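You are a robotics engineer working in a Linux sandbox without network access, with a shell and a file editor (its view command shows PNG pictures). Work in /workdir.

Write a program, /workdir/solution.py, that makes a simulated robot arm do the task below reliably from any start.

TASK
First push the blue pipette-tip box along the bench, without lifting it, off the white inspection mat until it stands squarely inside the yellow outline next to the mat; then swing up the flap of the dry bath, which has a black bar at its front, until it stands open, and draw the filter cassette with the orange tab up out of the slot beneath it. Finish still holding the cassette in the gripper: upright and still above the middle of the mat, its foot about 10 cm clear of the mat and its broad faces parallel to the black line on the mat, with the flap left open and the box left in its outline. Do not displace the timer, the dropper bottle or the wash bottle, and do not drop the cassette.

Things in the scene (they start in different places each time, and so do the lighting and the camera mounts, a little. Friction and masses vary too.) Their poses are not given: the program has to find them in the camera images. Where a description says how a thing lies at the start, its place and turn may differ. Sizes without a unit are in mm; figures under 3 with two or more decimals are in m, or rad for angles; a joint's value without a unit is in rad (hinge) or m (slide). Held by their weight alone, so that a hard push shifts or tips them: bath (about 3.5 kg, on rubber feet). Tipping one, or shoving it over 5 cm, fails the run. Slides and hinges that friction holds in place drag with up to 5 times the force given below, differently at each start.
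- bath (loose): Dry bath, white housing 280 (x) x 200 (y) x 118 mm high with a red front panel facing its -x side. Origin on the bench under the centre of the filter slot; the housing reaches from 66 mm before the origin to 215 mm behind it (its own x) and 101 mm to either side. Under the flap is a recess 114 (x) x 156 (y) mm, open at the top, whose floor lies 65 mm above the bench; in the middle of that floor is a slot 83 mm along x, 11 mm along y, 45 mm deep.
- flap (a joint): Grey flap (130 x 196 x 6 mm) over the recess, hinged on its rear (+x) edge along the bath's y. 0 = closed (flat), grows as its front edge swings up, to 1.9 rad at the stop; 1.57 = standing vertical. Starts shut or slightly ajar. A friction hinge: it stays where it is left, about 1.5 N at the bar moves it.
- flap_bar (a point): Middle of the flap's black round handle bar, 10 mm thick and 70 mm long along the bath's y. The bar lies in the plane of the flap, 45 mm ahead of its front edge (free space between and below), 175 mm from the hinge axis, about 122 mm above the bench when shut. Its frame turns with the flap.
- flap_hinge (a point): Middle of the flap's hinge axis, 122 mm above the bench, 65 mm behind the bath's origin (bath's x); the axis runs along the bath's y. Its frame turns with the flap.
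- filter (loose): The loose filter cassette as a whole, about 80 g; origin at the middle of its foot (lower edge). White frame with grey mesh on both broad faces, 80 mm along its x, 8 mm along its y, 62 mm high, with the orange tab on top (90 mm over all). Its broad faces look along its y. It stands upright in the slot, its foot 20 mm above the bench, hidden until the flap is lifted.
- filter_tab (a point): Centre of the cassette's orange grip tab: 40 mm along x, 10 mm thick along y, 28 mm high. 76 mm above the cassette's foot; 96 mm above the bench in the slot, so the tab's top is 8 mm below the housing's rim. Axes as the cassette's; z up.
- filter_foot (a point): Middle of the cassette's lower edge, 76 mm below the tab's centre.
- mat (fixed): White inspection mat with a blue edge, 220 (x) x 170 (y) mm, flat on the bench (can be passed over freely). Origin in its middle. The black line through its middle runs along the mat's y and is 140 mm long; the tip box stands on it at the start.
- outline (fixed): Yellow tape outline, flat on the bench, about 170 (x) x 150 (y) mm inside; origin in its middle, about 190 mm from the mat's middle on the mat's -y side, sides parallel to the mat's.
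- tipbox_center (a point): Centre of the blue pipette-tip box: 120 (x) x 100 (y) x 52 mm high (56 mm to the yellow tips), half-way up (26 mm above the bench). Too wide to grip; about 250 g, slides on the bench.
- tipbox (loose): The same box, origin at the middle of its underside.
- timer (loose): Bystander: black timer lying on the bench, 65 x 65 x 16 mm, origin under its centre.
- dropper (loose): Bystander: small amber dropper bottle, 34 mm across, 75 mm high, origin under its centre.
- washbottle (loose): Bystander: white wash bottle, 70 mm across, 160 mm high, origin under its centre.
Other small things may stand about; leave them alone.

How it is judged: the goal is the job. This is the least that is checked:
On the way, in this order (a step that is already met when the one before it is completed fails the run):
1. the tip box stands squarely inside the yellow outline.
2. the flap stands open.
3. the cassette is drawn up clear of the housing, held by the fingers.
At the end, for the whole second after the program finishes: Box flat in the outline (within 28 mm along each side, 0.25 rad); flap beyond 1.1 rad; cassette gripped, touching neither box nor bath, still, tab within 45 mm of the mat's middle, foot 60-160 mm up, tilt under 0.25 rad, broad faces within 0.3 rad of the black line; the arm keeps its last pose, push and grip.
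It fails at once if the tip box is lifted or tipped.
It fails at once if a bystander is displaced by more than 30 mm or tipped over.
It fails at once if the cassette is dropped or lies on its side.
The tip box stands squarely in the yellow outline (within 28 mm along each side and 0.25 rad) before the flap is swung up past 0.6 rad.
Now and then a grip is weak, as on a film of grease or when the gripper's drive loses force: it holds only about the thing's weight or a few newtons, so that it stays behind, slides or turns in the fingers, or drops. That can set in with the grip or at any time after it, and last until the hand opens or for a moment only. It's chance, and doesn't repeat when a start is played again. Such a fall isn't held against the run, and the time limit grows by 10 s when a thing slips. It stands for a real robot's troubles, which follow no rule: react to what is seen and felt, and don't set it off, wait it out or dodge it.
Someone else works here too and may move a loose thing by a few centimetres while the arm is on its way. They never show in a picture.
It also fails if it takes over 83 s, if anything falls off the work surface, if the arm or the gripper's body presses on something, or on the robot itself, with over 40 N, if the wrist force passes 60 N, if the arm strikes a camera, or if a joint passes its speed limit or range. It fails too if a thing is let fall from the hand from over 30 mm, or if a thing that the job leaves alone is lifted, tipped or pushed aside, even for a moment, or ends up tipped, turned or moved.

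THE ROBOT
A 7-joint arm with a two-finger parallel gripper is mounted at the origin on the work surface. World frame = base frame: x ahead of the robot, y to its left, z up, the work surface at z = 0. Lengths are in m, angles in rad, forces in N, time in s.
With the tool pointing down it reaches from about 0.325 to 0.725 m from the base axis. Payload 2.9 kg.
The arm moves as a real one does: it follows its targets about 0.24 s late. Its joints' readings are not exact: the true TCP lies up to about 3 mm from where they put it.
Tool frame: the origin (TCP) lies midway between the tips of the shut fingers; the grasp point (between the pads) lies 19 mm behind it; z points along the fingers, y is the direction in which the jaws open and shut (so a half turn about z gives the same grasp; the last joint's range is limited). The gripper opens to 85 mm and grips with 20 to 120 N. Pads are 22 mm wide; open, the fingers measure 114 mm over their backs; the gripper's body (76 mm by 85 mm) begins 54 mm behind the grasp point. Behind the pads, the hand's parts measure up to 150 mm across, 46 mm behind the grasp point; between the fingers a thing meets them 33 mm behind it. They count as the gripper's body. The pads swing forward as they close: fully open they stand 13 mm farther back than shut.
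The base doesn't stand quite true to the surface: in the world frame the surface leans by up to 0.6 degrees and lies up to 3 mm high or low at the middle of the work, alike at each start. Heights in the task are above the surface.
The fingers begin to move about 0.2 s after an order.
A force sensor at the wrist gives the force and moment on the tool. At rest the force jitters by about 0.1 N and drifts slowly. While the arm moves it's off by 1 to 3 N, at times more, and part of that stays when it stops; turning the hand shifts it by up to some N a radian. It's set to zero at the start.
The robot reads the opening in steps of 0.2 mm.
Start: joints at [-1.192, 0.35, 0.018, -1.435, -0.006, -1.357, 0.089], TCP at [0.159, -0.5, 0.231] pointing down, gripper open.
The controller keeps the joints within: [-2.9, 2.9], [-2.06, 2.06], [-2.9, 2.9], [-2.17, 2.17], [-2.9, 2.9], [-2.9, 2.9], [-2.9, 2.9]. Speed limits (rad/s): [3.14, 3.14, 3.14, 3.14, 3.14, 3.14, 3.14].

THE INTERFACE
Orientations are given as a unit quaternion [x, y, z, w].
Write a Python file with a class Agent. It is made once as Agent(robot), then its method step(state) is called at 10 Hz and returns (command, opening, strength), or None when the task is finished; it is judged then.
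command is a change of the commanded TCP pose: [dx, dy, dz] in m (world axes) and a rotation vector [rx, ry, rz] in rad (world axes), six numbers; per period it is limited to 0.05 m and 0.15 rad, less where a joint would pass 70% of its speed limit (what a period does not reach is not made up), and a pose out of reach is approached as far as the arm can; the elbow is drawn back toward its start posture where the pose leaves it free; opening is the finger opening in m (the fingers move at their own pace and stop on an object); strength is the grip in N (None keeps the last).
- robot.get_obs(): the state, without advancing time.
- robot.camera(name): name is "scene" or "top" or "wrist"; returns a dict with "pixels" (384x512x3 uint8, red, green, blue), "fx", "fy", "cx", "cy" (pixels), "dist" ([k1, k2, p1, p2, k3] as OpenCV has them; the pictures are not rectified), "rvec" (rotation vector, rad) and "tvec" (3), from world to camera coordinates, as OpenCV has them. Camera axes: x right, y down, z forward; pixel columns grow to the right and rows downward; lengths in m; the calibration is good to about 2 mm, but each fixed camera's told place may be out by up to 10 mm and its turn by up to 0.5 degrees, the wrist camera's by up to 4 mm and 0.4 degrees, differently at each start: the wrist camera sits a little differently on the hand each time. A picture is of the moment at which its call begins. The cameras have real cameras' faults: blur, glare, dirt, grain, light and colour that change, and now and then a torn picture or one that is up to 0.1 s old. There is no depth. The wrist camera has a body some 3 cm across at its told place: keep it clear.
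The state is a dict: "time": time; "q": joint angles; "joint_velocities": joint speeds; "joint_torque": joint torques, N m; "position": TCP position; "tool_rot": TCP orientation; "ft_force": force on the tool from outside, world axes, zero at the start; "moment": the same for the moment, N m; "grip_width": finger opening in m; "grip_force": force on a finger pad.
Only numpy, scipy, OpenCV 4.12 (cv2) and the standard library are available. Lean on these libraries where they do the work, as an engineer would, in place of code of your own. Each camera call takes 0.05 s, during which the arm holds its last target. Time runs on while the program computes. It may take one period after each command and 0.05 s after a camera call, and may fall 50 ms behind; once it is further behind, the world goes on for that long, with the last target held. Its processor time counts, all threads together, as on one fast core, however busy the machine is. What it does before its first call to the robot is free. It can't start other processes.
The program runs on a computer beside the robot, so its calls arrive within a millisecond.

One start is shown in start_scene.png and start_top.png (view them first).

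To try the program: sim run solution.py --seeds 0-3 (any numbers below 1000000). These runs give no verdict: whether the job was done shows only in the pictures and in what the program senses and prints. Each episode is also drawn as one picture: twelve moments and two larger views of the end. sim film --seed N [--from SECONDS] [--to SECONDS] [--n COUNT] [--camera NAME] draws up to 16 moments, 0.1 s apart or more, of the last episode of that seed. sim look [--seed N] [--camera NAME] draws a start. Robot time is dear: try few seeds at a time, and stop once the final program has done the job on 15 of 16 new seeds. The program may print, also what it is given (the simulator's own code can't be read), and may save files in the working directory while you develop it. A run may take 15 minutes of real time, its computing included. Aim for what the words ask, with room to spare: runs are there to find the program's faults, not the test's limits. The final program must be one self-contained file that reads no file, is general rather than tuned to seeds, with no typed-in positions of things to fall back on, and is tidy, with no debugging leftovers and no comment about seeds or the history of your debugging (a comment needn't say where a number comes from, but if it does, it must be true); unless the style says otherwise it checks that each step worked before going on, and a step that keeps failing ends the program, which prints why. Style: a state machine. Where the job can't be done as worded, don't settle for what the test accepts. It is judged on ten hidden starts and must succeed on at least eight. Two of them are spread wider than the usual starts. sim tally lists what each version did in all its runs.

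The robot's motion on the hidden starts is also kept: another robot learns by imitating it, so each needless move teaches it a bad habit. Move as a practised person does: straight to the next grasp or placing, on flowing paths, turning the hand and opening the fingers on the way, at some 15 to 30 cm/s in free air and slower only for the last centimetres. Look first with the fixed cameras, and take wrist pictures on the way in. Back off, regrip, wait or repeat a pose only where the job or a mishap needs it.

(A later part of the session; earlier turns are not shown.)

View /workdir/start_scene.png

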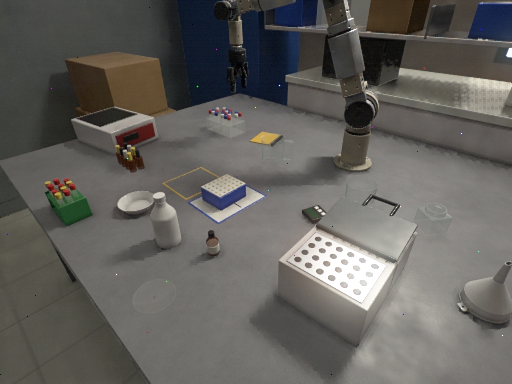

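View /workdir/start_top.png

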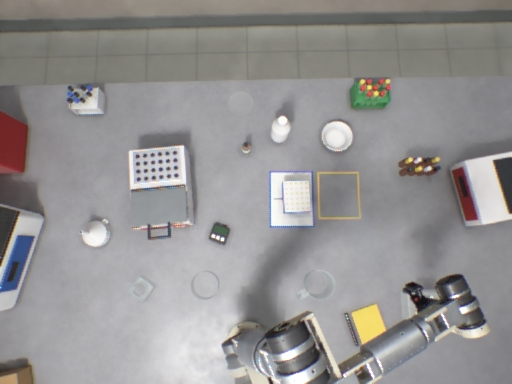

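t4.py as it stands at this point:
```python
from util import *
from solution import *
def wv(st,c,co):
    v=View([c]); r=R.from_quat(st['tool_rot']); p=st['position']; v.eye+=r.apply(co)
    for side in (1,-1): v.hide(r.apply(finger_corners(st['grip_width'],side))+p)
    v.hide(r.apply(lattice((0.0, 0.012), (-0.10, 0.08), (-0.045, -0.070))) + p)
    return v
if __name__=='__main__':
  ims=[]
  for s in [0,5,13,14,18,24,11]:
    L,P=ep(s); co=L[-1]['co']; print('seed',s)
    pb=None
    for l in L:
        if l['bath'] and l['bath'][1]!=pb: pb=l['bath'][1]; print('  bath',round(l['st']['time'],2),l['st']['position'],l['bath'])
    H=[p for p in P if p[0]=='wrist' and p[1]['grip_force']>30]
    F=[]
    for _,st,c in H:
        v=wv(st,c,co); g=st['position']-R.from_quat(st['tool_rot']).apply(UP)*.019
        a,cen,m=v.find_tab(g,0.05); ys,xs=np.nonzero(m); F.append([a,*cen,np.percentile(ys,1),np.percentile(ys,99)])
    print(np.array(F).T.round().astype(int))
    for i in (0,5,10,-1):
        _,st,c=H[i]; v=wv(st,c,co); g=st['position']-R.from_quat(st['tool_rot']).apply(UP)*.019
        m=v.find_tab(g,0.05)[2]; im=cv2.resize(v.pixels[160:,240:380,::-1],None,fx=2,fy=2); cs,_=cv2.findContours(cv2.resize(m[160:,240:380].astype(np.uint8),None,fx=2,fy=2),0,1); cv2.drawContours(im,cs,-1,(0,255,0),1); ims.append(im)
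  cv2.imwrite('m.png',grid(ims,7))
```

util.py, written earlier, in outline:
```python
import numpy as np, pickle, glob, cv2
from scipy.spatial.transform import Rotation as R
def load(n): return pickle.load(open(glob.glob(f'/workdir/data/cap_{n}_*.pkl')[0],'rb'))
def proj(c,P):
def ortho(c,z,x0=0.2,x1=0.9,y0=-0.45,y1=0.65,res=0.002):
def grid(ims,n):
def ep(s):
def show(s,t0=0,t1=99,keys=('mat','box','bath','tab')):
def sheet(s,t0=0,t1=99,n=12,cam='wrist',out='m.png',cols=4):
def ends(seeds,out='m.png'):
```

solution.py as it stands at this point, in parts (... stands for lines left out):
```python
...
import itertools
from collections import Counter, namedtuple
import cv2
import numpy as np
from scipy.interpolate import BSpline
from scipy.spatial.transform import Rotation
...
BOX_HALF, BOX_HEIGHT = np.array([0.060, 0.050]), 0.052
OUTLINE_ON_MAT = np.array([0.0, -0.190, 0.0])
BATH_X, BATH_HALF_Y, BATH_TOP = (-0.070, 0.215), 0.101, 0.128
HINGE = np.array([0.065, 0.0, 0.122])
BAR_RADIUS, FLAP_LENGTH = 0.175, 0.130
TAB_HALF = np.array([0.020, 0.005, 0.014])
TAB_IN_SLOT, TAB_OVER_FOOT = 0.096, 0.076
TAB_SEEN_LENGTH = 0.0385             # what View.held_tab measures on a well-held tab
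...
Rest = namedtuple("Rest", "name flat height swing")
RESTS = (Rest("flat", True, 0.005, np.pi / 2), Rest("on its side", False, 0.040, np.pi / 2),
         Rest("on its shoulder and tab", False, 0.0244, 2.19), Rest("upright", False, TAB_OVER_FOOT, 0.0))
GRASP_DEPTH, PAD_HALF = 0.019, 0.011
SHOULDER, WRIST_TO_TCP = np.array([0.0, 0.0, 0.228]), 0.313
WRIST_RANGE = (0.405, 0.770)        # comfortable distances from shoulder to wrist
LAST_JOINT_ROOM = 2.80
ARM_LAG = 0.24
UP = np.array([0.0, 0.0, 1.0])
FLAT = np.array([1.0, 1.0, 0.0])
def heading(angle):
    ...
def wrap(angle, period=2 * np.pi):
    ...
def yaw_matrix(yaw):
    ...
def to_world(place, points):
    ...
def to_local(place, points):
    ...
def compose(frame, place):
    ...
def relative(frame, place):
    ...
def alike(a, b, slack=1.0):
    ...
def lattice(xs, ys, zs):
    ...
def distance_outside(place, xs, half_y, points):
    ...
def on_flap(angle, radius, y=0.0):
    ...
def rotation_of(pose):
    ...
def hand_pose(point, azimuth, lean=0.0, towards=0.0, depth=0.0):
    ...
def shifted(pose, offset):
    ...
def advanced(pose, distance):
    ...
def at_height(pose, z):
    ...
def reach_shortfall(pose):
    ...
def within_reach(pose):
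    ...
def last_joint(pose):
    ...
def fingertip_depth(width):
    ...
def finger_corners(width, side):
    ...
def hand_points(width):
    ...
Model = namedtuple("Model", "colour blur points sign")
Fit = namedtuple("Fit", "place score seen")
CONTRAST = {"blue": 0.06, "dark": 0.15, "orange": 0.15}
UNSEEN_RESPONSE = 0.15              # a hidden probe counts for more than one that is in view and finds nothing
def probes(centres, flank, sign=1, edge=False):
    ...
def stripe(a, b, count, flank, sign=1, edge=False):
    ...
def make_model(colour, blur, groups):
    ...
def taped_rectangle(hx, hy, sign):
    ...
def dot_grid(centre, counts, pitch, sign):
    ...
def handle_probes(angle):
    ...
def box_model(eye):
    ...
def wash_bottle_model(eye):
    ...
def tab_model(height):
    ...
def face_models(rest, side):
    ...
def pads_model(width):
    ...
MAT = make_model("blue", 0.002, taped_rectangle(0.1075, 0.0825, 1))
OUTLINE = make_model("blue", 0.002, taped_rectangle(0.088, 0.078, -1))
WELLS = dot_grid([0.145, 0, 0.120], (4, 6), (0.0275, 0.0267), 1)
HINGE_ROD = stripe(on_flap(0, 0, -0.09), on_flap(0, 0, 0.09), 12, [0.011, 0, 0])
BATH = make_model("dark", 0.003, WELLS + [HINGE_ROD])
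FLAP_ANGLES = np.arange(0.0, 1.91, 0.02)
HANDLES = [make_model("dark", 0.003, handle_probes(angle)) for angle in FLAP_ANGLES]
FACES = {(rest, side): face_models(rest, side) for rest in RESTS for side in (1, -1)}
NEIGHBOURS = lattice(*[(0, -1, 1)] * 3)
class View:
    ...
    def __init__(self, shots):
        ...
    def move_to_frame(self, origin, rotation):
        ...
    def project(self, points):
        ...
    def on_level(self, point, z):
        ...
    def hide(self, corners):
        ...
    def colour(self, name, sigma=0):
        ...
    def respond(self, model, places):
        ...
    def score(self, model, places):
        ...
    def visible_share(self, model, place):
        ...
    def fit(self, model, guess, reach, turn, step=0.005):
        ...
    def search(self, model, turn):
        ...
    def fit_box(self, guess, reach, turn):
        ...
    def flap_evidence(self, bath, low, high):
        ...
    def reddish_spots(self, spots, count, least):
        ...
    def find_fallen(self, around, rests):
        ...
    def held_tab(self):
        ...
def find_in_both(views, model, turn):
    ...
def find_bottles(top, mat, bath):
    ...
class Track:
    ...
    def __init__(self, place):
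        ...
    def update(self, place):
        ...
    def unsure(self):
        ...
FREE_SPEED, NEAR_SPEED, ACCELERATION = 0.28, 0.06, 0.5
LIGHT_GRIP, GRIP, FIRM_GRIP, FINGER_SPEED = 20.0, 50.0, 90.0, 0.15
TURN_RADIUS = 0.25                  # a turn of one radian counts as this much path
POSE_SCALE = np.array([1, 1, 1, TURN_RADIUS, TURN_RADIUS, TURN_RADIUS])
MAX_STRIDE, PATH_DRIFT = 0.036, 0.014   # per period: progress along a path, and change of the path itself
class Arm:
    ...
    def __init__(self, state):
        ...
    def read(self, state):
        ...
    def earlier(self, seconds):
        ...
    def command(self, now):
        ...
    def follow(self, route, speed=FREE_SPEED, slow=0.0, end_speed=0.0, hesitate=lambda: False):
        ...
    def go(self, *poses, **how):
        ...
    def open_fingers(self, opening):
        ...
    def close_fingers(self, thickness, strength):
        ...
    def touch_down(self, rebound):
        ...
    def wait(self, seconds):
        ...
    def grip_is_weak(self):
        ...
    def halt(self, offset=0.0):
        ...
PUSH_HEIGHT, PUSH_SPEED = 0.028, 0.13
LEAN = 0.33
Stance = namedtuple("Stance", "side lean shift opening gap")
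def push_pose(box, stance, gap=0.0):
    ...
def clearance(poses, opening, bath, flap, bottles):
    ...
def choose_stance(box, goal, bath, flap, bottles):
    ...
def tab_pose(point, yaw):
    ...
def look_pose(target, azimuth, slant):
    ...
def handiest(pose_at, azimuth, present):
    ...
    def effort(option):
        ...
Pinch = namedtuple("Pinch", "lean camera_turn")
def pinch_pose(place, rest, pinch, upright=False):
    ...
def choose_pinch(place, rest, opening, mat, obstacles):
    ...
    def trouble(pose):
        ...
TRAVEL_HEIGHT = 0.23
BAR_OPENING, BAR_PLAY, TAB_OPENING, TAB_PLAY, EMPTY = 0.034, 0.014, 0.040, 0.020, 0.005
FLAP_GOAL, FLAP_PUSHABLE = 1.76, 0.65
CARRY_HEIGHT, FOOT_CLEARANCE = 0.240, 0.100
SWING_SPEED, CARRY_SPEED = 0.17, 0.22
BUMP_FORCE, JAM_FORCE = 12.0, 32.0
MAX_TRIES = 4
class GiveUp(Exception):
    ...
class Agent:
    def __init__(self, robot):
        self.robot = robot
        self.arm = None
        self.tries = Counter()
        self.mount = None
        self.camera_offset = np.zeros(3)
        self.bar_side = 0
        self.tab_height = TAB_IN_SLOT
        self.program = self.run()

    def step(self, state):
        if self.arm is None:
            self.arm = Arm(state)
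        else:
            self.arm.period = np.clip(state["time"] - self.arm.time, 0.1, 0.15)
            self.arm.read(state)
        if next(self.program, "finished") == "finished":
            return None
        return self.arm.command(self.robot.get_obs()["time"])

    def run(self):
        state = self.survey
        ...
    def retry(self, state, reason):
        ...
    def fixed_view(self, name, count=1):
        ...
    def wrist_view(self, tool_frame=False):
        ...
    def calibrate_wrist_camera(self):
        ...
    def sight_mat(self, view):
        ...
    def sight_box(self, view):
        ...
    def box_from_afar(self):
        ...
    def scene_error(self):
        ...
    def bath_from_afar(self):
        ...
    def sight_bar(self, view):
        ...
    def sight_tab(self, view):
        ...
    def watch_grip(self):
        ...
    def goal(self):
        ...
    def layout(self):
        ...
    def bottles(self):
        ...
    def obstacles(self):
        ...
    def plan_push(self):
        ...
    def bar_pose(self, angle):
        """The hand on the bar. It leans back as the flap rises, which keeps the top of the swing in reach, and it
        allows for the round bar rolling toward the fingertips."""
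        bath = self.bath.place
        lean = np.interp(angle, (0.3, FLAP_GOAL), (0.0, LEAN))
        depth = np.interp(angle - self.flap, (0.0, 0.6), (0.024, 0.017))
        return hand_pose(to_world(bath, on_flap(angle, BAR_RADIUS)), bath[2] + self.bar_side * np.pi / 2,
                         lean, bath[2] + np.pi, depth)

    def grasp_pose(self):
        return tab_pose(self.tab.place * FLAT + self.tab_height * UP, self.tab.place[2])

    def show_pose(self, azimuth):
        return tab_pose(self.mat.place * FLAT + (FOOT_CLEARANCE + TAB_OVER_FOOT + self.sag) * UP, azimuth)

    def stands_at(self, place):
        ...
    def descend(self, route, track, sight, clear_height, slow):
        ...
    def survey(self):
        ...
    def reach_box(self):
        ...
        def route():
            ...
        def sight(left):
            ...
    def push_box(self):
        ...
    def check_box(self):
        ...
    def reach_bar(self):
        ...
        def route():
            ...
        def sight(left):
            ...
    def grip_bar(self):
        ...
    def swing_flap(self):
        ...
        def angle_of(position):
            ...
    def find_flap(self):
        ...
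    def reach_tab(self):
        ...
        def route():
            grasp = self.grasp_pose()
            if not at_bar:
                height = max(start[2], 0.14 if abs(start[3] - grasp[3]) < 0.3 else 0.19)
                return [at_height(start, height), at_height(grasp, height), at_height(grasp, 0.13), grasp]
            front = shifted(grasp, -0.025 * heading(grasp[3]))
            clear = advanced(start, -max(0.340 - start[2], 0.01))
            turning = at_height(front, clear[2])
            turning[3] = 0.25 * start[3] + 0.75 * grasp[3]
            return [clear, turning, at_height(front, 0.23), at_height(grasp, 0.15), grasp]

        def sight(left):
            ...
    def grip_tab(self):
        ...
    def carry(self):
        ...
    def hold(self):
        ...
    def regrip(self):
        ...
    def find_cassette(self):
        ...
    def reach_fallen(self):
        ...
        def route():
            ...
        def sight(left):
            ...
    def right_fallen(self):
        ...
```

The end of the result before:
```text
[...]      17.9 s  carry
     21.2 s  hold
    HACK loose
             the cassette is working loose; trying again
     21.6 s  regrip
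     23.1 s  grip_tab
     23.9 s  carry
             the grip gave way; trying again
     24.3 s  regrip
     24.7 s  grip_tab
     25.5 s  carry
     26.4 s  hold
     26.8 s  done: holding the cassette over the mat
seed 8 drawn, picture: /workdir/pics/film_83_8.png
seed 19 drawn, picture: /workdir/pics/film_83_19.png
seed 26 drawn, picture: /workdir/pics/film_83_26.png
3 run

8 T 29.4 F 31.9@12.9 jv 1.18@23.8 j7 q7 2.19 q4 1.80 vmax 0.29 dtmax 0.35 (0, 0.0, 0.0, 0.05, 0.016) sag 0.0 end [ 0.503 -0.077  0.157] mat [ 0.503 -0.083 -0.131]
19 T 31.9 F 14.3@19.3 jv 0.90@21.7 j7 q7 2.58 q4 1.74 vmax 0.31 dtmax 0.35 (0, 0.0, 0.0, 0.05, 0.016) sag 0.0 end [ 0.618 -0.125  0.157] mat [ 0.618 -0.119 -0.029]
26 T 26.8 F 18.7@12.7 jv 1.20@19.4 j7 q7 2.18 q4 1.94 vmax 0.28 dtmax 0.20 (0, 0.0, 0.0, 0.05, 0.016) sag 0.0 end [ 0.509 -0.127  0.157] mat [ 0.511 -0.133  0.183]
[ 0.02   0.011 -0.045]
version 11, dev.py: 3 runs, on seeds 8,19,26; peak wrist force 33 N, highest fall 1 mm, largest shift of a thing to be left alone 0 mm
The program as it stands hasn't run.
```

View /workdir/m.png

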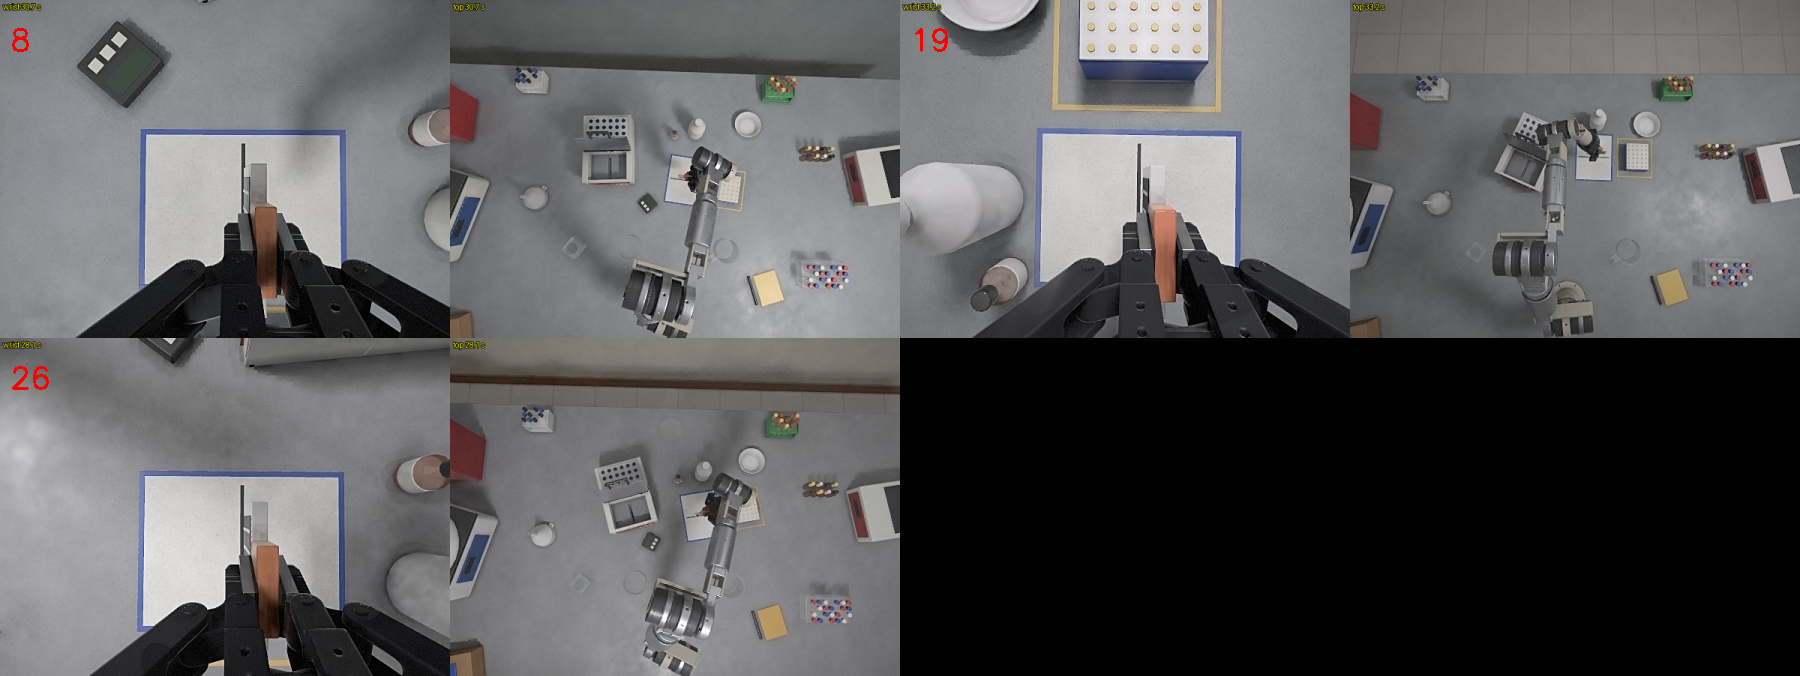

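```bash
cd /workdir && python3 - <<'E'
from t4 import *
import glob,re
D=pickle.load(open('t7.pkl','rb'))
M=np.array([d[0] for d in D]);B=np.array([d[2] for d in D]);X=np.array([relative(d[0],d[1]) for d in D])
for n,A in (('mat',M),('bath',B),('box',X)): print(n,A.min(0),A.max(0))
for f in sorted(glob.glob('data/ep_*.pkl')):
    s=int(re.findall(r'\d+',f)[0]); L,_=ep(s); l0=[l for l in L if l['box']][0]
    l1=[l for l in L if l['st']['position'][2]<0.05][0]
    print(s,'box',relative(l1['mat'][0],l1['box'][0])-relative(l0['mat'][0],l0['box'][0]),'bath',relative(L[-1]['mat'][0],L[-1]['bath'][0])-relative(l0['mat'][0],l0['bath'][0]),'flap',l0['flap'])
# reach for wider
c=(B.min(0)+B.max(0))/2;h=(B.max(0)-B.min(0))/2*1.35
class A: pass
for k in itertools.product((-1,1),repeat=3):
    b=c+h*k; a=Agent(None); a.bath=Track(b); a.flap=0
    bar=to_world(b,on_flap(0,BAR_RADIUS)); a.bar_side=-1 if last_joint(hand_pose(bar,b[2]-np.pi/2))<LAST_JOINT_ROOM else 1
    P=[a.bar_pose(x) for x in (0,.6,1.2,1.76)]+[tab_pose(b*FLAT+z*UP,b[2]) for z in (.096,.25)]
    print(b,a.bar_side,np.array([reach_shortfall(p) for p in P]),np.array([last_joint(p) for p in P]))
E
```

```text
mat [ 0.365 -0.242 -0.193] [ 0.664 -0.009  0.204]
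bath [ 0.447  0.107 -0.773] [0.627 0.366 0.44 ]
box [-0.016 -0.021 -0.199] [0.014 0.02  0.197]
0 box [-0.001  0.002  0.002] bath [-0.004 -0.001  0.   ] flap 0.08
1 box [-0.001 -0.    -0.018] bath [0.002 0.003 0.   ] flap 0.06
11 box [ 0.001 -0.001 -0.005] bath [-0.007  0.001  0.018] flap 0.14
13 box [-0.    -0.003 -0.013] bath [ 0.005 -0.    -0.   ] flap 0.1
14 box [-0.001 -0.001 -0.008] bath [-0.004 -0.002 -0.029] flap 0.06
18 box [-0.    -0.002  0.007] bath [-0.004  0.001 -0.009] flap 0.06
19 box [-0.002  0.001 -0.01 ] bath [ 0.001  0.    -0.006] flap 0.06
2 box [ 0.001  0.    -0.013] bath [-0.004 -0.006  0.   ] flap 0.02
22 box [-0.     0.001  0.016] bath [-0.006 -0.004  0.   ] flap 0.0
24 box [ 0.002  0.001 -0.04 ] bath [-0.003 -0.001  0.003] flap 0.1
26 box [-0.001 -0.003  0.014] bath [-0.003  0.002  0.002] flap 0.08
3 box [-0.002 -0.006 -0.008] bath [-0.003 -0.004  0.   ] flap 0.1
4 box [ 0.001  0.004 -0.007] bath [-0.003  0.005  0.   ] flap 0.14
5 box [ 0.005 -0.002  0.001] bath [-0.006  0.003  0.039] flap 0.02
6 box [0.001 0.    0.003] bath [-0.002 -0.001  0.   ] flap 0.1
7 box [-0.    -0.    -0.008] bath [-0.002 -0.003  0.   ] flap 0.1
8 box [ 0.    -0.001 -0.011] bath [ 0.015  0.004 -0.023] flap 0.0
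[ 0.415  0.062 -0.985] 1 [0. 0. 0. 0. 0. 0.] [-0.077 -0.104 -0.205 -0.342  1.457  1.457]
[0.415 0.062 0.652] -1 [0.029 0.    0.    0.    0.034 0.   ] [ 1.004  1.024  1.091  1.169 -0.54  -0.54 ]
[ 0.415  0.411 -0.985] 1 [0. 0. 0. 0. 0. 0.] [0.47  0.454 0.39  0.291 2.019 2.019]
[0.415 0.411 0.652] -1 [0. 0. 0. 0. 0. 0.] [1.828 1.825 1.813 1.798 0.253 0.253]
[ 0.658  0.062 -0.985] 1 [0. 0. 0. 0. 0. 0.] [-0.234 -0.25  -0.311 -0.395  1.314  1.314]
[0.658 0.062 0.652] -1 [0. 0. 0. 0. 0. 0.] [ 1.011  1.022  1.062  1.114 -0.545 -0.545]
[ 0.658  0.411 -0.985] 1 [-0.032 -0.061 -0.081 -0.08  -0.023 -0.066] [0.213 0.2   0.147 0.069 1.765 1.765]
[0.658 0.411 0.652] -1 [ 0.     0.    -0.028 -0.082  0.     0.   ] [ 1.561  1.563  1.569  1.577 -0.007 -0.007]
```

```bash
cd /workdir && python3 - <<'E'
from t4 import *
import glob,re
Q=[]
for f in sorted(glob.glob('data/ep_*.pkl')):
    s=int(re.findall(r'\d+',f)[0]); L,_=ep(s)
    d=np.array([np.linalg.norm(l['st']['position']-R.from_quat(l['st']['tool_rot']).apply(UP)*WRIST_TO_TCP-SHOULDER) for l in L]); q=np.array([l['st']['q'][3] for l in L])
    Q+=list(zip(q,d)); print(s,'%.3f %.3f q4 %.2f at t=%.1f'%(d.min(),d.max(),q[d.argmax()],L[d.argmax()]['st']['time']),L[-1]['bath'][0])
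Q=np.array(Q); 
for q in np.arange(-2.1,-0.2,.2):
    m=abs(Q[:,0]-q)<.03
    if m.any(): print(round(q,1),Q[m,1].mean().round(3))
D=pickle.load(open('t7.pkl','rb'))
for s,d in enumerate(D):
    b=d[2]; a=Agent(None); a.bath=Track(b); a.flap=0; a.bar_side=-1
    P=[a.bar_pose(x) for x in (0,.6,1.2,1.76)]+[tab_pose(b*FLAT+z*UP,b[2]) for z in (.096,.25)]+[advanced(a.bar_pose(1.76),-.06)]
    r=np.array([reach_shortfall(p) for p in P])
    if abs(r).max()>0: print(s,b,np.hypot(*b[:2]).round(3),r)
E
```

```text
0 0.403 0.723 q4 -0.99 at t=13.8 [ 0.591  0.208 -0.443]
1 0.461 0.742 q4 -0.88 at t=13.3 [0.622 0.199 0.377]
11 0.416 0.714 q4 -1.04 at t=14.0 [0.515 0.34  0.026]
13 0.578 0.761 q4 -0.77 at t=16.0 [ 0.607  0.29  -0.563]
14 0.453 0.703 q4 -1.07 at t=8.6 [0.505 0.161 0.358]
18 0.406 0.648 q4 -1.33 at t=15.3 [ 0.497  0.189 -0.778]
19 0.538 0.700 q4 -1.10 at t=15.9 [ 0.554  0.184 -0.417]
2 0.573 0.739 q4 -0.90 at t=14.5 [ 0.561  0.316 -0.155]
22 0.421 0.762 q4 -0.78 at t=25.7 [ 0.571  0.245 -0.15 ]
24 0.428 0.671 q4 -1.22 at t=13.9 [0.544 0.163 0.227]
26 0.465 0.648 q4 -1.31 at t=14.3 [0.511 0.178 0.29 ]
3 0.404 0.779 q4 -0.60 at t=25.8 [ 0.608  0.216 -0.041]
4 0.462 0.687 q4 -1.14 at t=23.2 [ 0.511  0.254 -0.339]
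5 0.465 0.640 q4 -1.36 at t=14.1 [0.51  0.148 0.108]
6 0.477 0.658 q4 -1.29 at t=13.9 [0.456 0.313 0.396]
7 0.475 0.743 q4 -0.88 at t=13.7 [ 0.621  0.193 -0.289]
8 0.517 0.699 q4 -1.09 at t=18.4 [0.546 0.249 0.04 ]
-2.1 0.419
-1.9 0.48
-1.7 0.541
-1.5 0.598
-1.3 0.653
-1.1 0.7
-0.9 0.738
-0.7 0.764
13 [ 0.619  0.297 -0.576] 0.687 [ 0.     0.     0.    -0.     0.     0.    -0.019]
```

```bash
cd /workdir && python3 - <<'E'
t=open('solution.py').read()
old=t[t.index("        return hand_pose(to_world(bath, on_flap(angle, BAR_RADIUS)), bath[2]"):t.index("    def grasp_pose")]
t=t.replace(old,'''        bar, azimuth = to_world(bath, on_flap(angle, BAR_RADIUS)), bath[2] + self.bar_side * np.pi / 2
        return advanced(within_reach(hand_pose(bar, azimuth, lean, bath[2] + np.pi)), depth)

''')
t=t.replace("return [clear, turning, at_height(front, 0.23)","return [within_reach(clear), within_reach(turning), at_height(front, 0.23)")
t=t.replace('''        self.tries = Counter()
        self.mount = None
        self.camera_offset = np.zeros(3)
        self.bar_side = 0
        self.tab_height = TAB_IN_SLOT
        self.program = self.run()
''','''        self.tries = Counter()
        self.program = self.run()

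        # The wrist camera: its told pose on the hand, and the error in that.
        self.mount, self.camera_offset = None, np.zeros(3)

        # The scene, filled in by survey.
        self.mat = self.box = self.bath = self.tab = self.flap = None
        self.outline_on_mat = self.bottles_by_mat = self.mat_in_scene = self.bath_in_scene = None
        self.tab_height = TAB_IN_SLOT

        # The plans for the push, for the bar, and for righting a fallen cassette.
        self.stance = self.planned_for = None
        self.bar_side, self.calm = 0, None
        self.fallen = self.rest = self.pinch = self.stand = None

        # How the cassette sits in the fingers.
        self.fronts, self.sags, self.sag, self.stray = [], [], 0.0, 0.0
''')
open('solution.py','w').write(t)
import re
names=set(re.findall(r'\b[A-Z][A-Z_]{2,}\b',t))|set(re.findall(r'def (\w+)',t))
print([n for n in names if len(re.findall(r'\b'+n+r'\b',t))<2])
E
awk 'length>120' solution.py; python3 -m pyflakes solution.py 2>&1 | head; sed -n '/def find_cassette/,/def reach_fallen/p' solution.py; grep -n -i "seed\|debug\|todo" solution.py
```

```text
['TM_CCORR']
    def find_cassette(self):
        """Find the lost cassette: still where it stood, or on the bench below where it fell."""
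        arm = self.arm
        fell_at, azimuth = arm.earlier(0.4) * FLAT, arm.pose[3]
        arm.opening, arm.touching = 0.070, False
        yield from arm.halt()
        if np.linalg.norm((arm.position - self.tab.place)[:2]) < 0.06:
            yield from arm.wait(0.3)
            self.tab = Track(self.tab.place)
            if any(self.sight_tab(self.wrist_view()) for _ in range(2)):
                return self.reach_tab

        slants = sorted((0.35, -0.35), key=lambda slant: abs(reach_shortfall(look_pose(fell_at, azimuth, slant))))
        for slant in (0.0, *slants):
            look = within_reach(look_pose(fell_at, azimuth, slant))
            if clearance([look], arm.opening, *self.obstacles()) < 0.015:
                look = within_reach(at_height(look, 0.33))
            yield from arm.go(at_height(arm.pose, max(look[2], arm.pose[2])), look)
            yield from arm.wait(0.4)
            # From one side a standing cassette can pass for a flat one, and from above it shows no face.
            found = self.wrist_view().find_fallen(fell_at, [rest for rest in RESTS if rest.flat == (slant == 0)])
            if found:
                place, self.rest = found
                print(f"         the cassette rests {self.rest.name}")
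                if self.rest.swing == 0.0:
                    self.stands_at(place)
                    return self.reach_tab
                self.fallen = Track(place * FLAT + wrap(place[2]) * UP)
                return self.reach_fallen
        raise GiveUp("the cassette is neither upright in its slot nor to be seen on the bench")

    def reach_fallen(self):
```

```bash
cd /workdir && cat > fin.sh <<'E'
#!/bin/bash
cd /workdir; sim run solution.py --seeds $1 | tee -a final.log | grep -v -E "s  (survey|reach_box|push_box|check_box|reach_bar|grip_bar|swing_flap|reach_tab|grip_tab|carry|hold)$|printed:|drawn"
python3 -c "
from util import *
a,b=map(int,'$1'.split('-')); ends(range(a,b+1))"; sim tally | tail -1
E
chmod +x fin.sh; ./fin.sh 100-103
```

View /workdir/m.png

```text
seed 100: ran (22.43 s, 0.18 s of it while the program computed)
  peaks (forces smoothed over 0.04 s; joint_speed as a share of its limit): {'wrist_N': 13.85, 'joint_speed': 0.29}
             the box is off by 0 mm, -0 mm and -0.01 rad
     21.1 s  done: holding the cassette over the mat
seed 101: ran (22.3 s, 0.2 s of it while the program computed)
  peaks (forces smoothed over 0.04 s; joint_speed as a share of its limit): {'wrist_N': 16.85, 'joint_speed': 0.29}
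             the box is off by 1 mm, -0 mm and 0.00 rad
     21.0 s  done: holding the cassette over the mat
seed 102: ran (22.49 s, 0.19 s of it while the program computed)
  peaks (forces smoothed over 0.04 s; joint_speed as a share of its limit): {'wrist_N': 8.33, 'joint_speed': 0.41}
             the box is off by -2 mm, -0 mm and -0.01 rad
     21.2 s  done: holding the cassette over the mat
seed 103: ran (22.64 s, 0.19 s of it while the program computed)
  peaks (forces smoothed over 0.04 s; joint_speed as a share of its limit): {'wrist_N': 9.58, 'joint_speed': 0.39}
             the box is off by -3 mm, -1 mm and -0.01 rad
     21.3 s  done: holding the cassette over the mat
4 run
version 12, solution.py as it stands: 4 runs, on seeds 100-103; peak wrist force 17 N, highest fall 0 mm, largest shift of a thing to be left alone 0 mm
```

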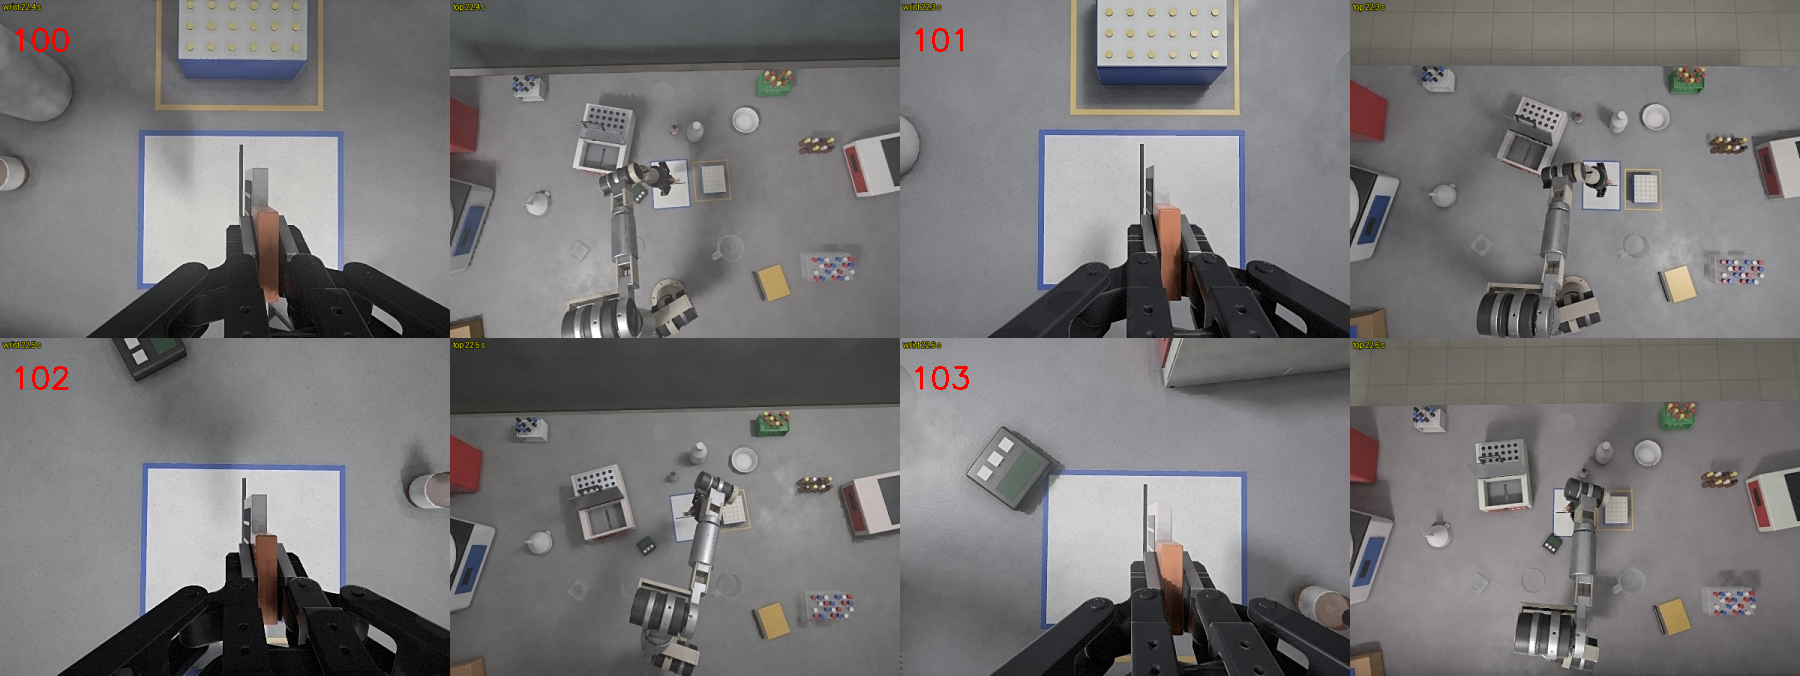

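```bash
cd /workdir && ./fin.sh 104-109
```

View /workdir/m.png

```text
seed 104: ran (22.93 s, 0.13 s of it while the program computed)
  peaks (forces smoothed over 0.04 s; joint_speed as a share of its limit): {'wrist_N': 8.44, 'joint_speed': 0.31}
             the box is off by -3 mm, 0 mm and -0.02 rad
     21.6 s  done: holding the cassette over the mat
seed 105: ran (22.72 s, 0.17 s of it while the program computed)
  peaks (forces smoothed over 0.04 s; joint_speed as a share of its limit): {'wrist_N': 13.06, 'joint_speed': 0.29}
             the box is off by 1 mm, 0 mm and 0.00 rad
     21.4 s  done: holding the cassette over the mat
seed 106: ran (22.98 s, 0.23 s of it while the program computed)
  peaks (forces smoothed over 0.04 s; joint_speed as a share of its limit): {'wrist_N': 6.28, 'joint_speed': 0.29}
             the box is off by -1 mm, 0 mm and -0.00 rad
     21.7 s  done: holding the cassette over the mat
seed 107: ran (22.27 s, 0.17 s of it while the program computed)
  peaks (forces smoothed over 0.04 s; joint_speed as a share of its limit): {'wrist_N': 12.33, 'joint_speed': 0.42}
             the box is off by 1 mm, 3 mm and -0.00 rad
     21.0 s  done: holding the cassette over the mat
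seed 108: ran (22.93 s, 0.08 s of it while the program computed)
  peaks (forces smoothed over 0.04 s; joint_speed as a share of its limit): {'wrist_N': 9.13, 'joint_speed': 0.29}
             the box is off by -0 mm, 0 mm and -0.00 rad
     21.6 s  done: holding the cassette over the mat
seed 109: ran (22.62 s, 0.12 s of it while the program computed)
  peaks (forces smoothed over 0.04 s; joint_speed as a share of its limit): {'wrist_N': 5.68, 'joint_speed': 0.3}
             the box is off by -3 mm, -1 mm and -0.01 rad
     21.3 s  done: holding the cassette over the mat
6 run
version 12, solution.py as it stands: 10 runs, on seeds 100-109; peak wrist force 17 N, highest fall 0 mm, largest shift of a thing to be left alone 0 mm
```

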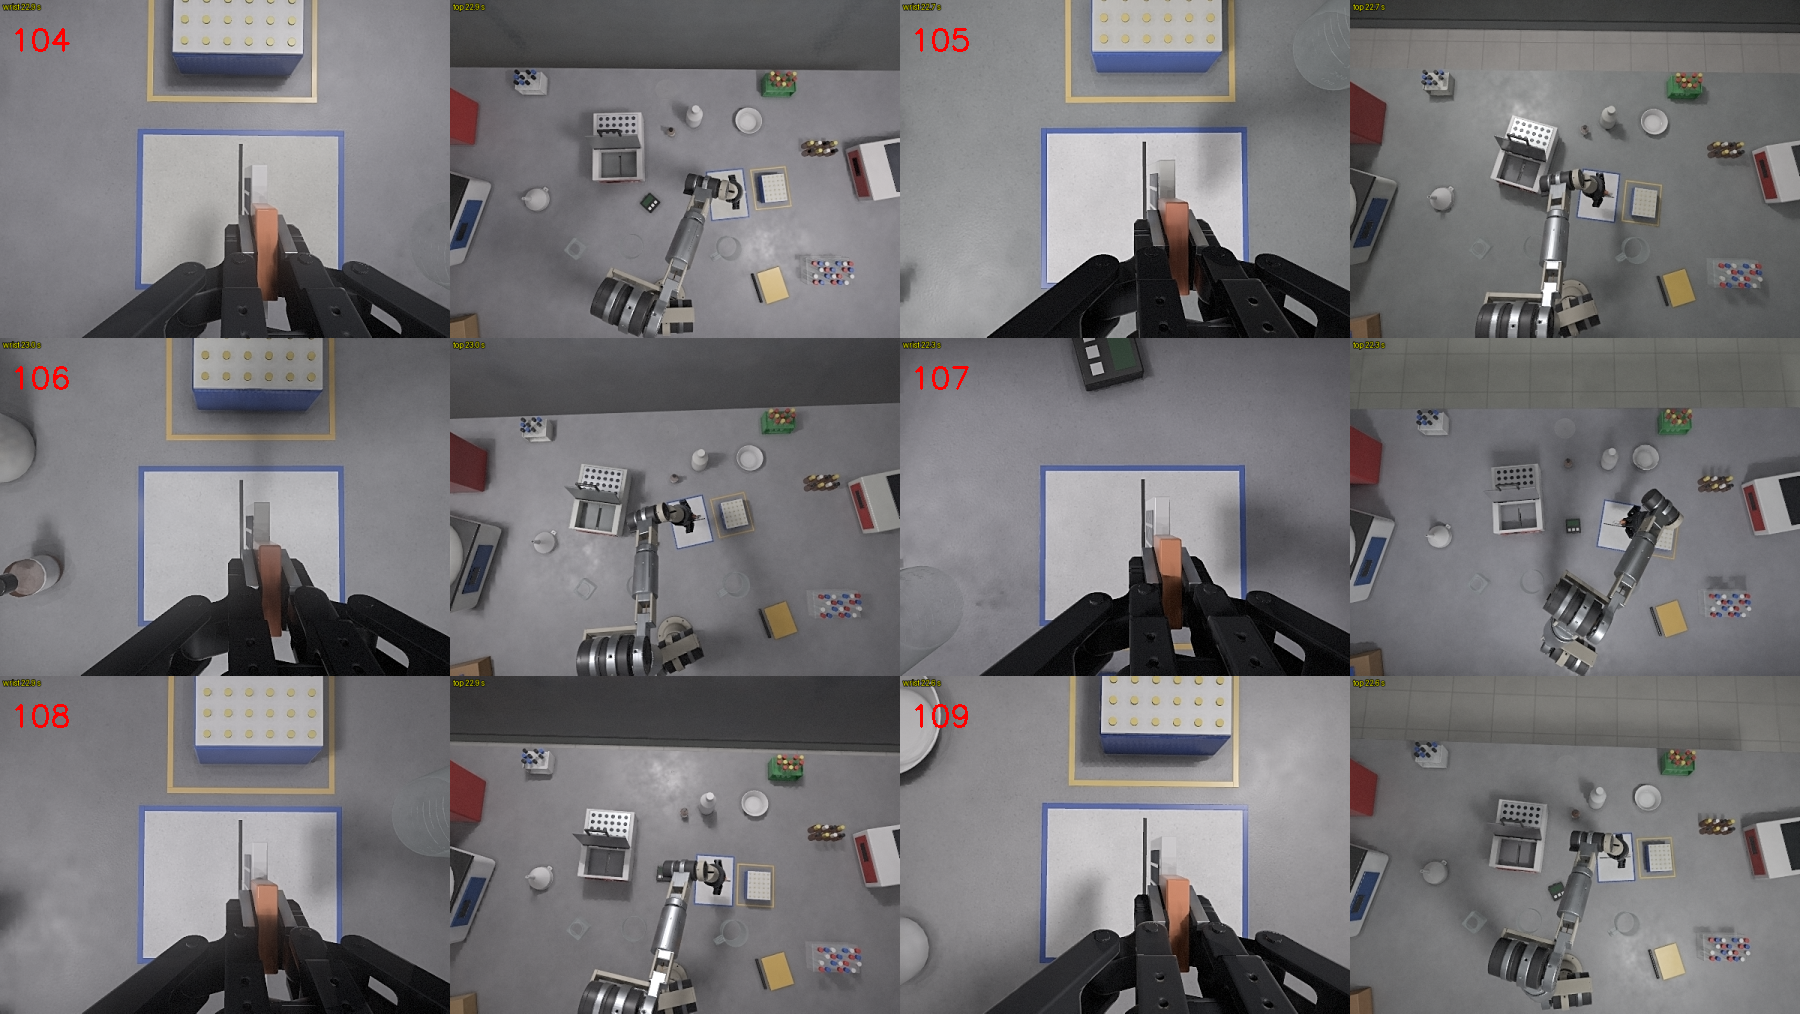

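```bash
cd /workdir && ./fin.sh 110-115
```

View /workdir/m.png

```text
seed 110: ran (23.17 s, 0.07 s of it while the program computed)
  peaks (forces smoothed over 0.04 s; joint_speed as a share of its limit): {'wrist_N': 12.03, 'joint_speed': 0.29}
             the box is off by 1 mm, 1 mm and -0.00 rad
     21.9 s  done: holding the cassette over the mat
seed 111: ran (23.7 s, 0.15 s of it while the program computed)
  peaks (forces smoothed over 0.04 s; joint_speed as a share of its limit): {'wrist_N': 8.91, 'joint_speed': 0.4}
             the box is off by -0 mm, -0 mm and 0.00 rad
     22.4 s  done: holding the cassette over the mat
seed 112: ran (23.77 s, 0.12 s of it while the program computed)
  peaks (forces smoothed over 0.04 s; joint_speed as a share of its limit): {'wrist_N': 14.52, 'joint_speed': 0.29}
             the box is off by -2 mm, -1 mm and 0.00 rad
     22.5 s  done: holding the cassette over the mat
seed 113: ran (25.12 s, 0.17 s of it while the program computed)
  peaks (forces smoothed over 0.04 s; joint_speed as a share of its limit): {'wrist_N': 12.27, 'joint_speed': 0.29}
             the box is off by -0 mm, 1 mm and -0.00 rad
             the grip gave way; trying again
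     18.2 s  regrip
     23.8 s  done: holding the cassette over the mat
seed 114: ran (22.25 s, 0.1 s of it while the program computed)
  peaks (forces smoothed over 0.04 s; joint_speed as a share of its limit): {'wrist_N': 10.03, 'joint_speed': 0.3}
             the box is off by -1 mm, 1 mm and 0.01 rad
     20.9 s  done: holding the cassette over the mat
seed 115: ran (22.25 s)
  peaks (forces smoothed over 0.04 s; joint_speed as a share of its limit): {'wrist_N': 8.13, 'joint_speed': 0.3}
             the box is off by -1 mm, 1 mm and -0.01 rad
     20.9 s  done: holding the cassette over the mat
6 run
version 12, solution.py as it stands: 16 runs, on seeds 100-115; peak wrist force 17 N, highest fall 0 mm, largest shift of a thing to be left alone 0 mm
```

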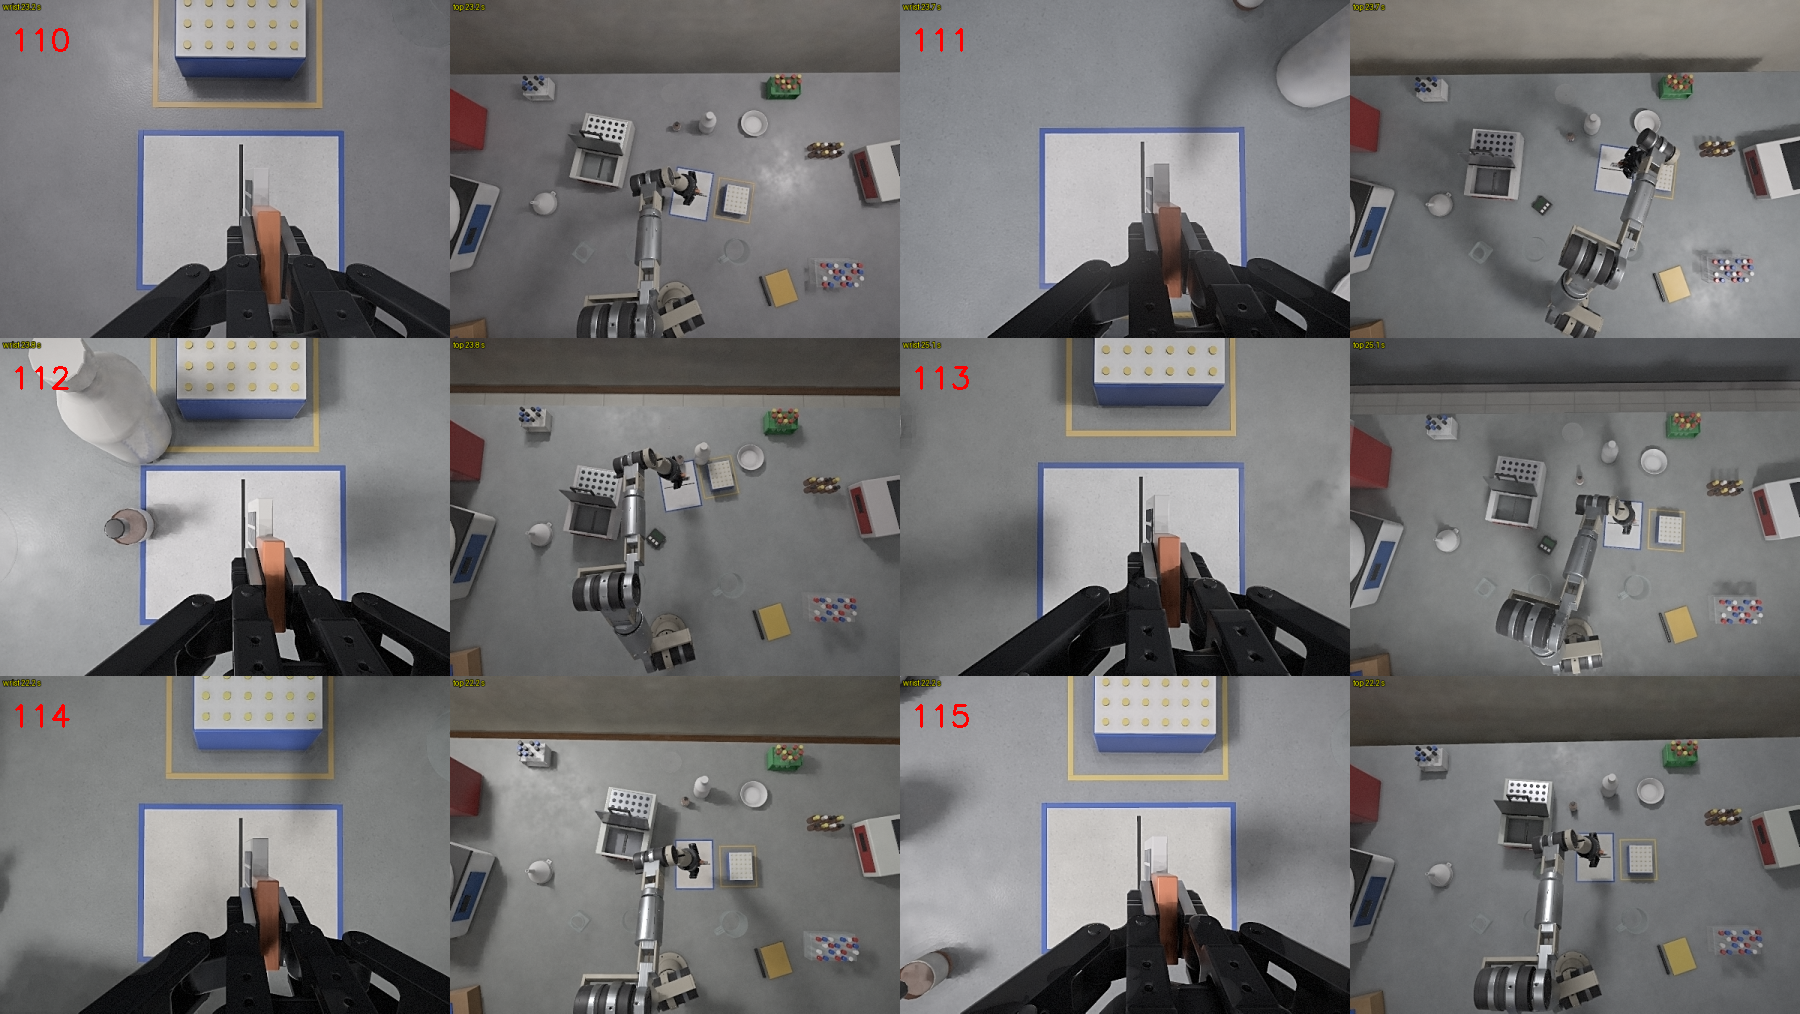

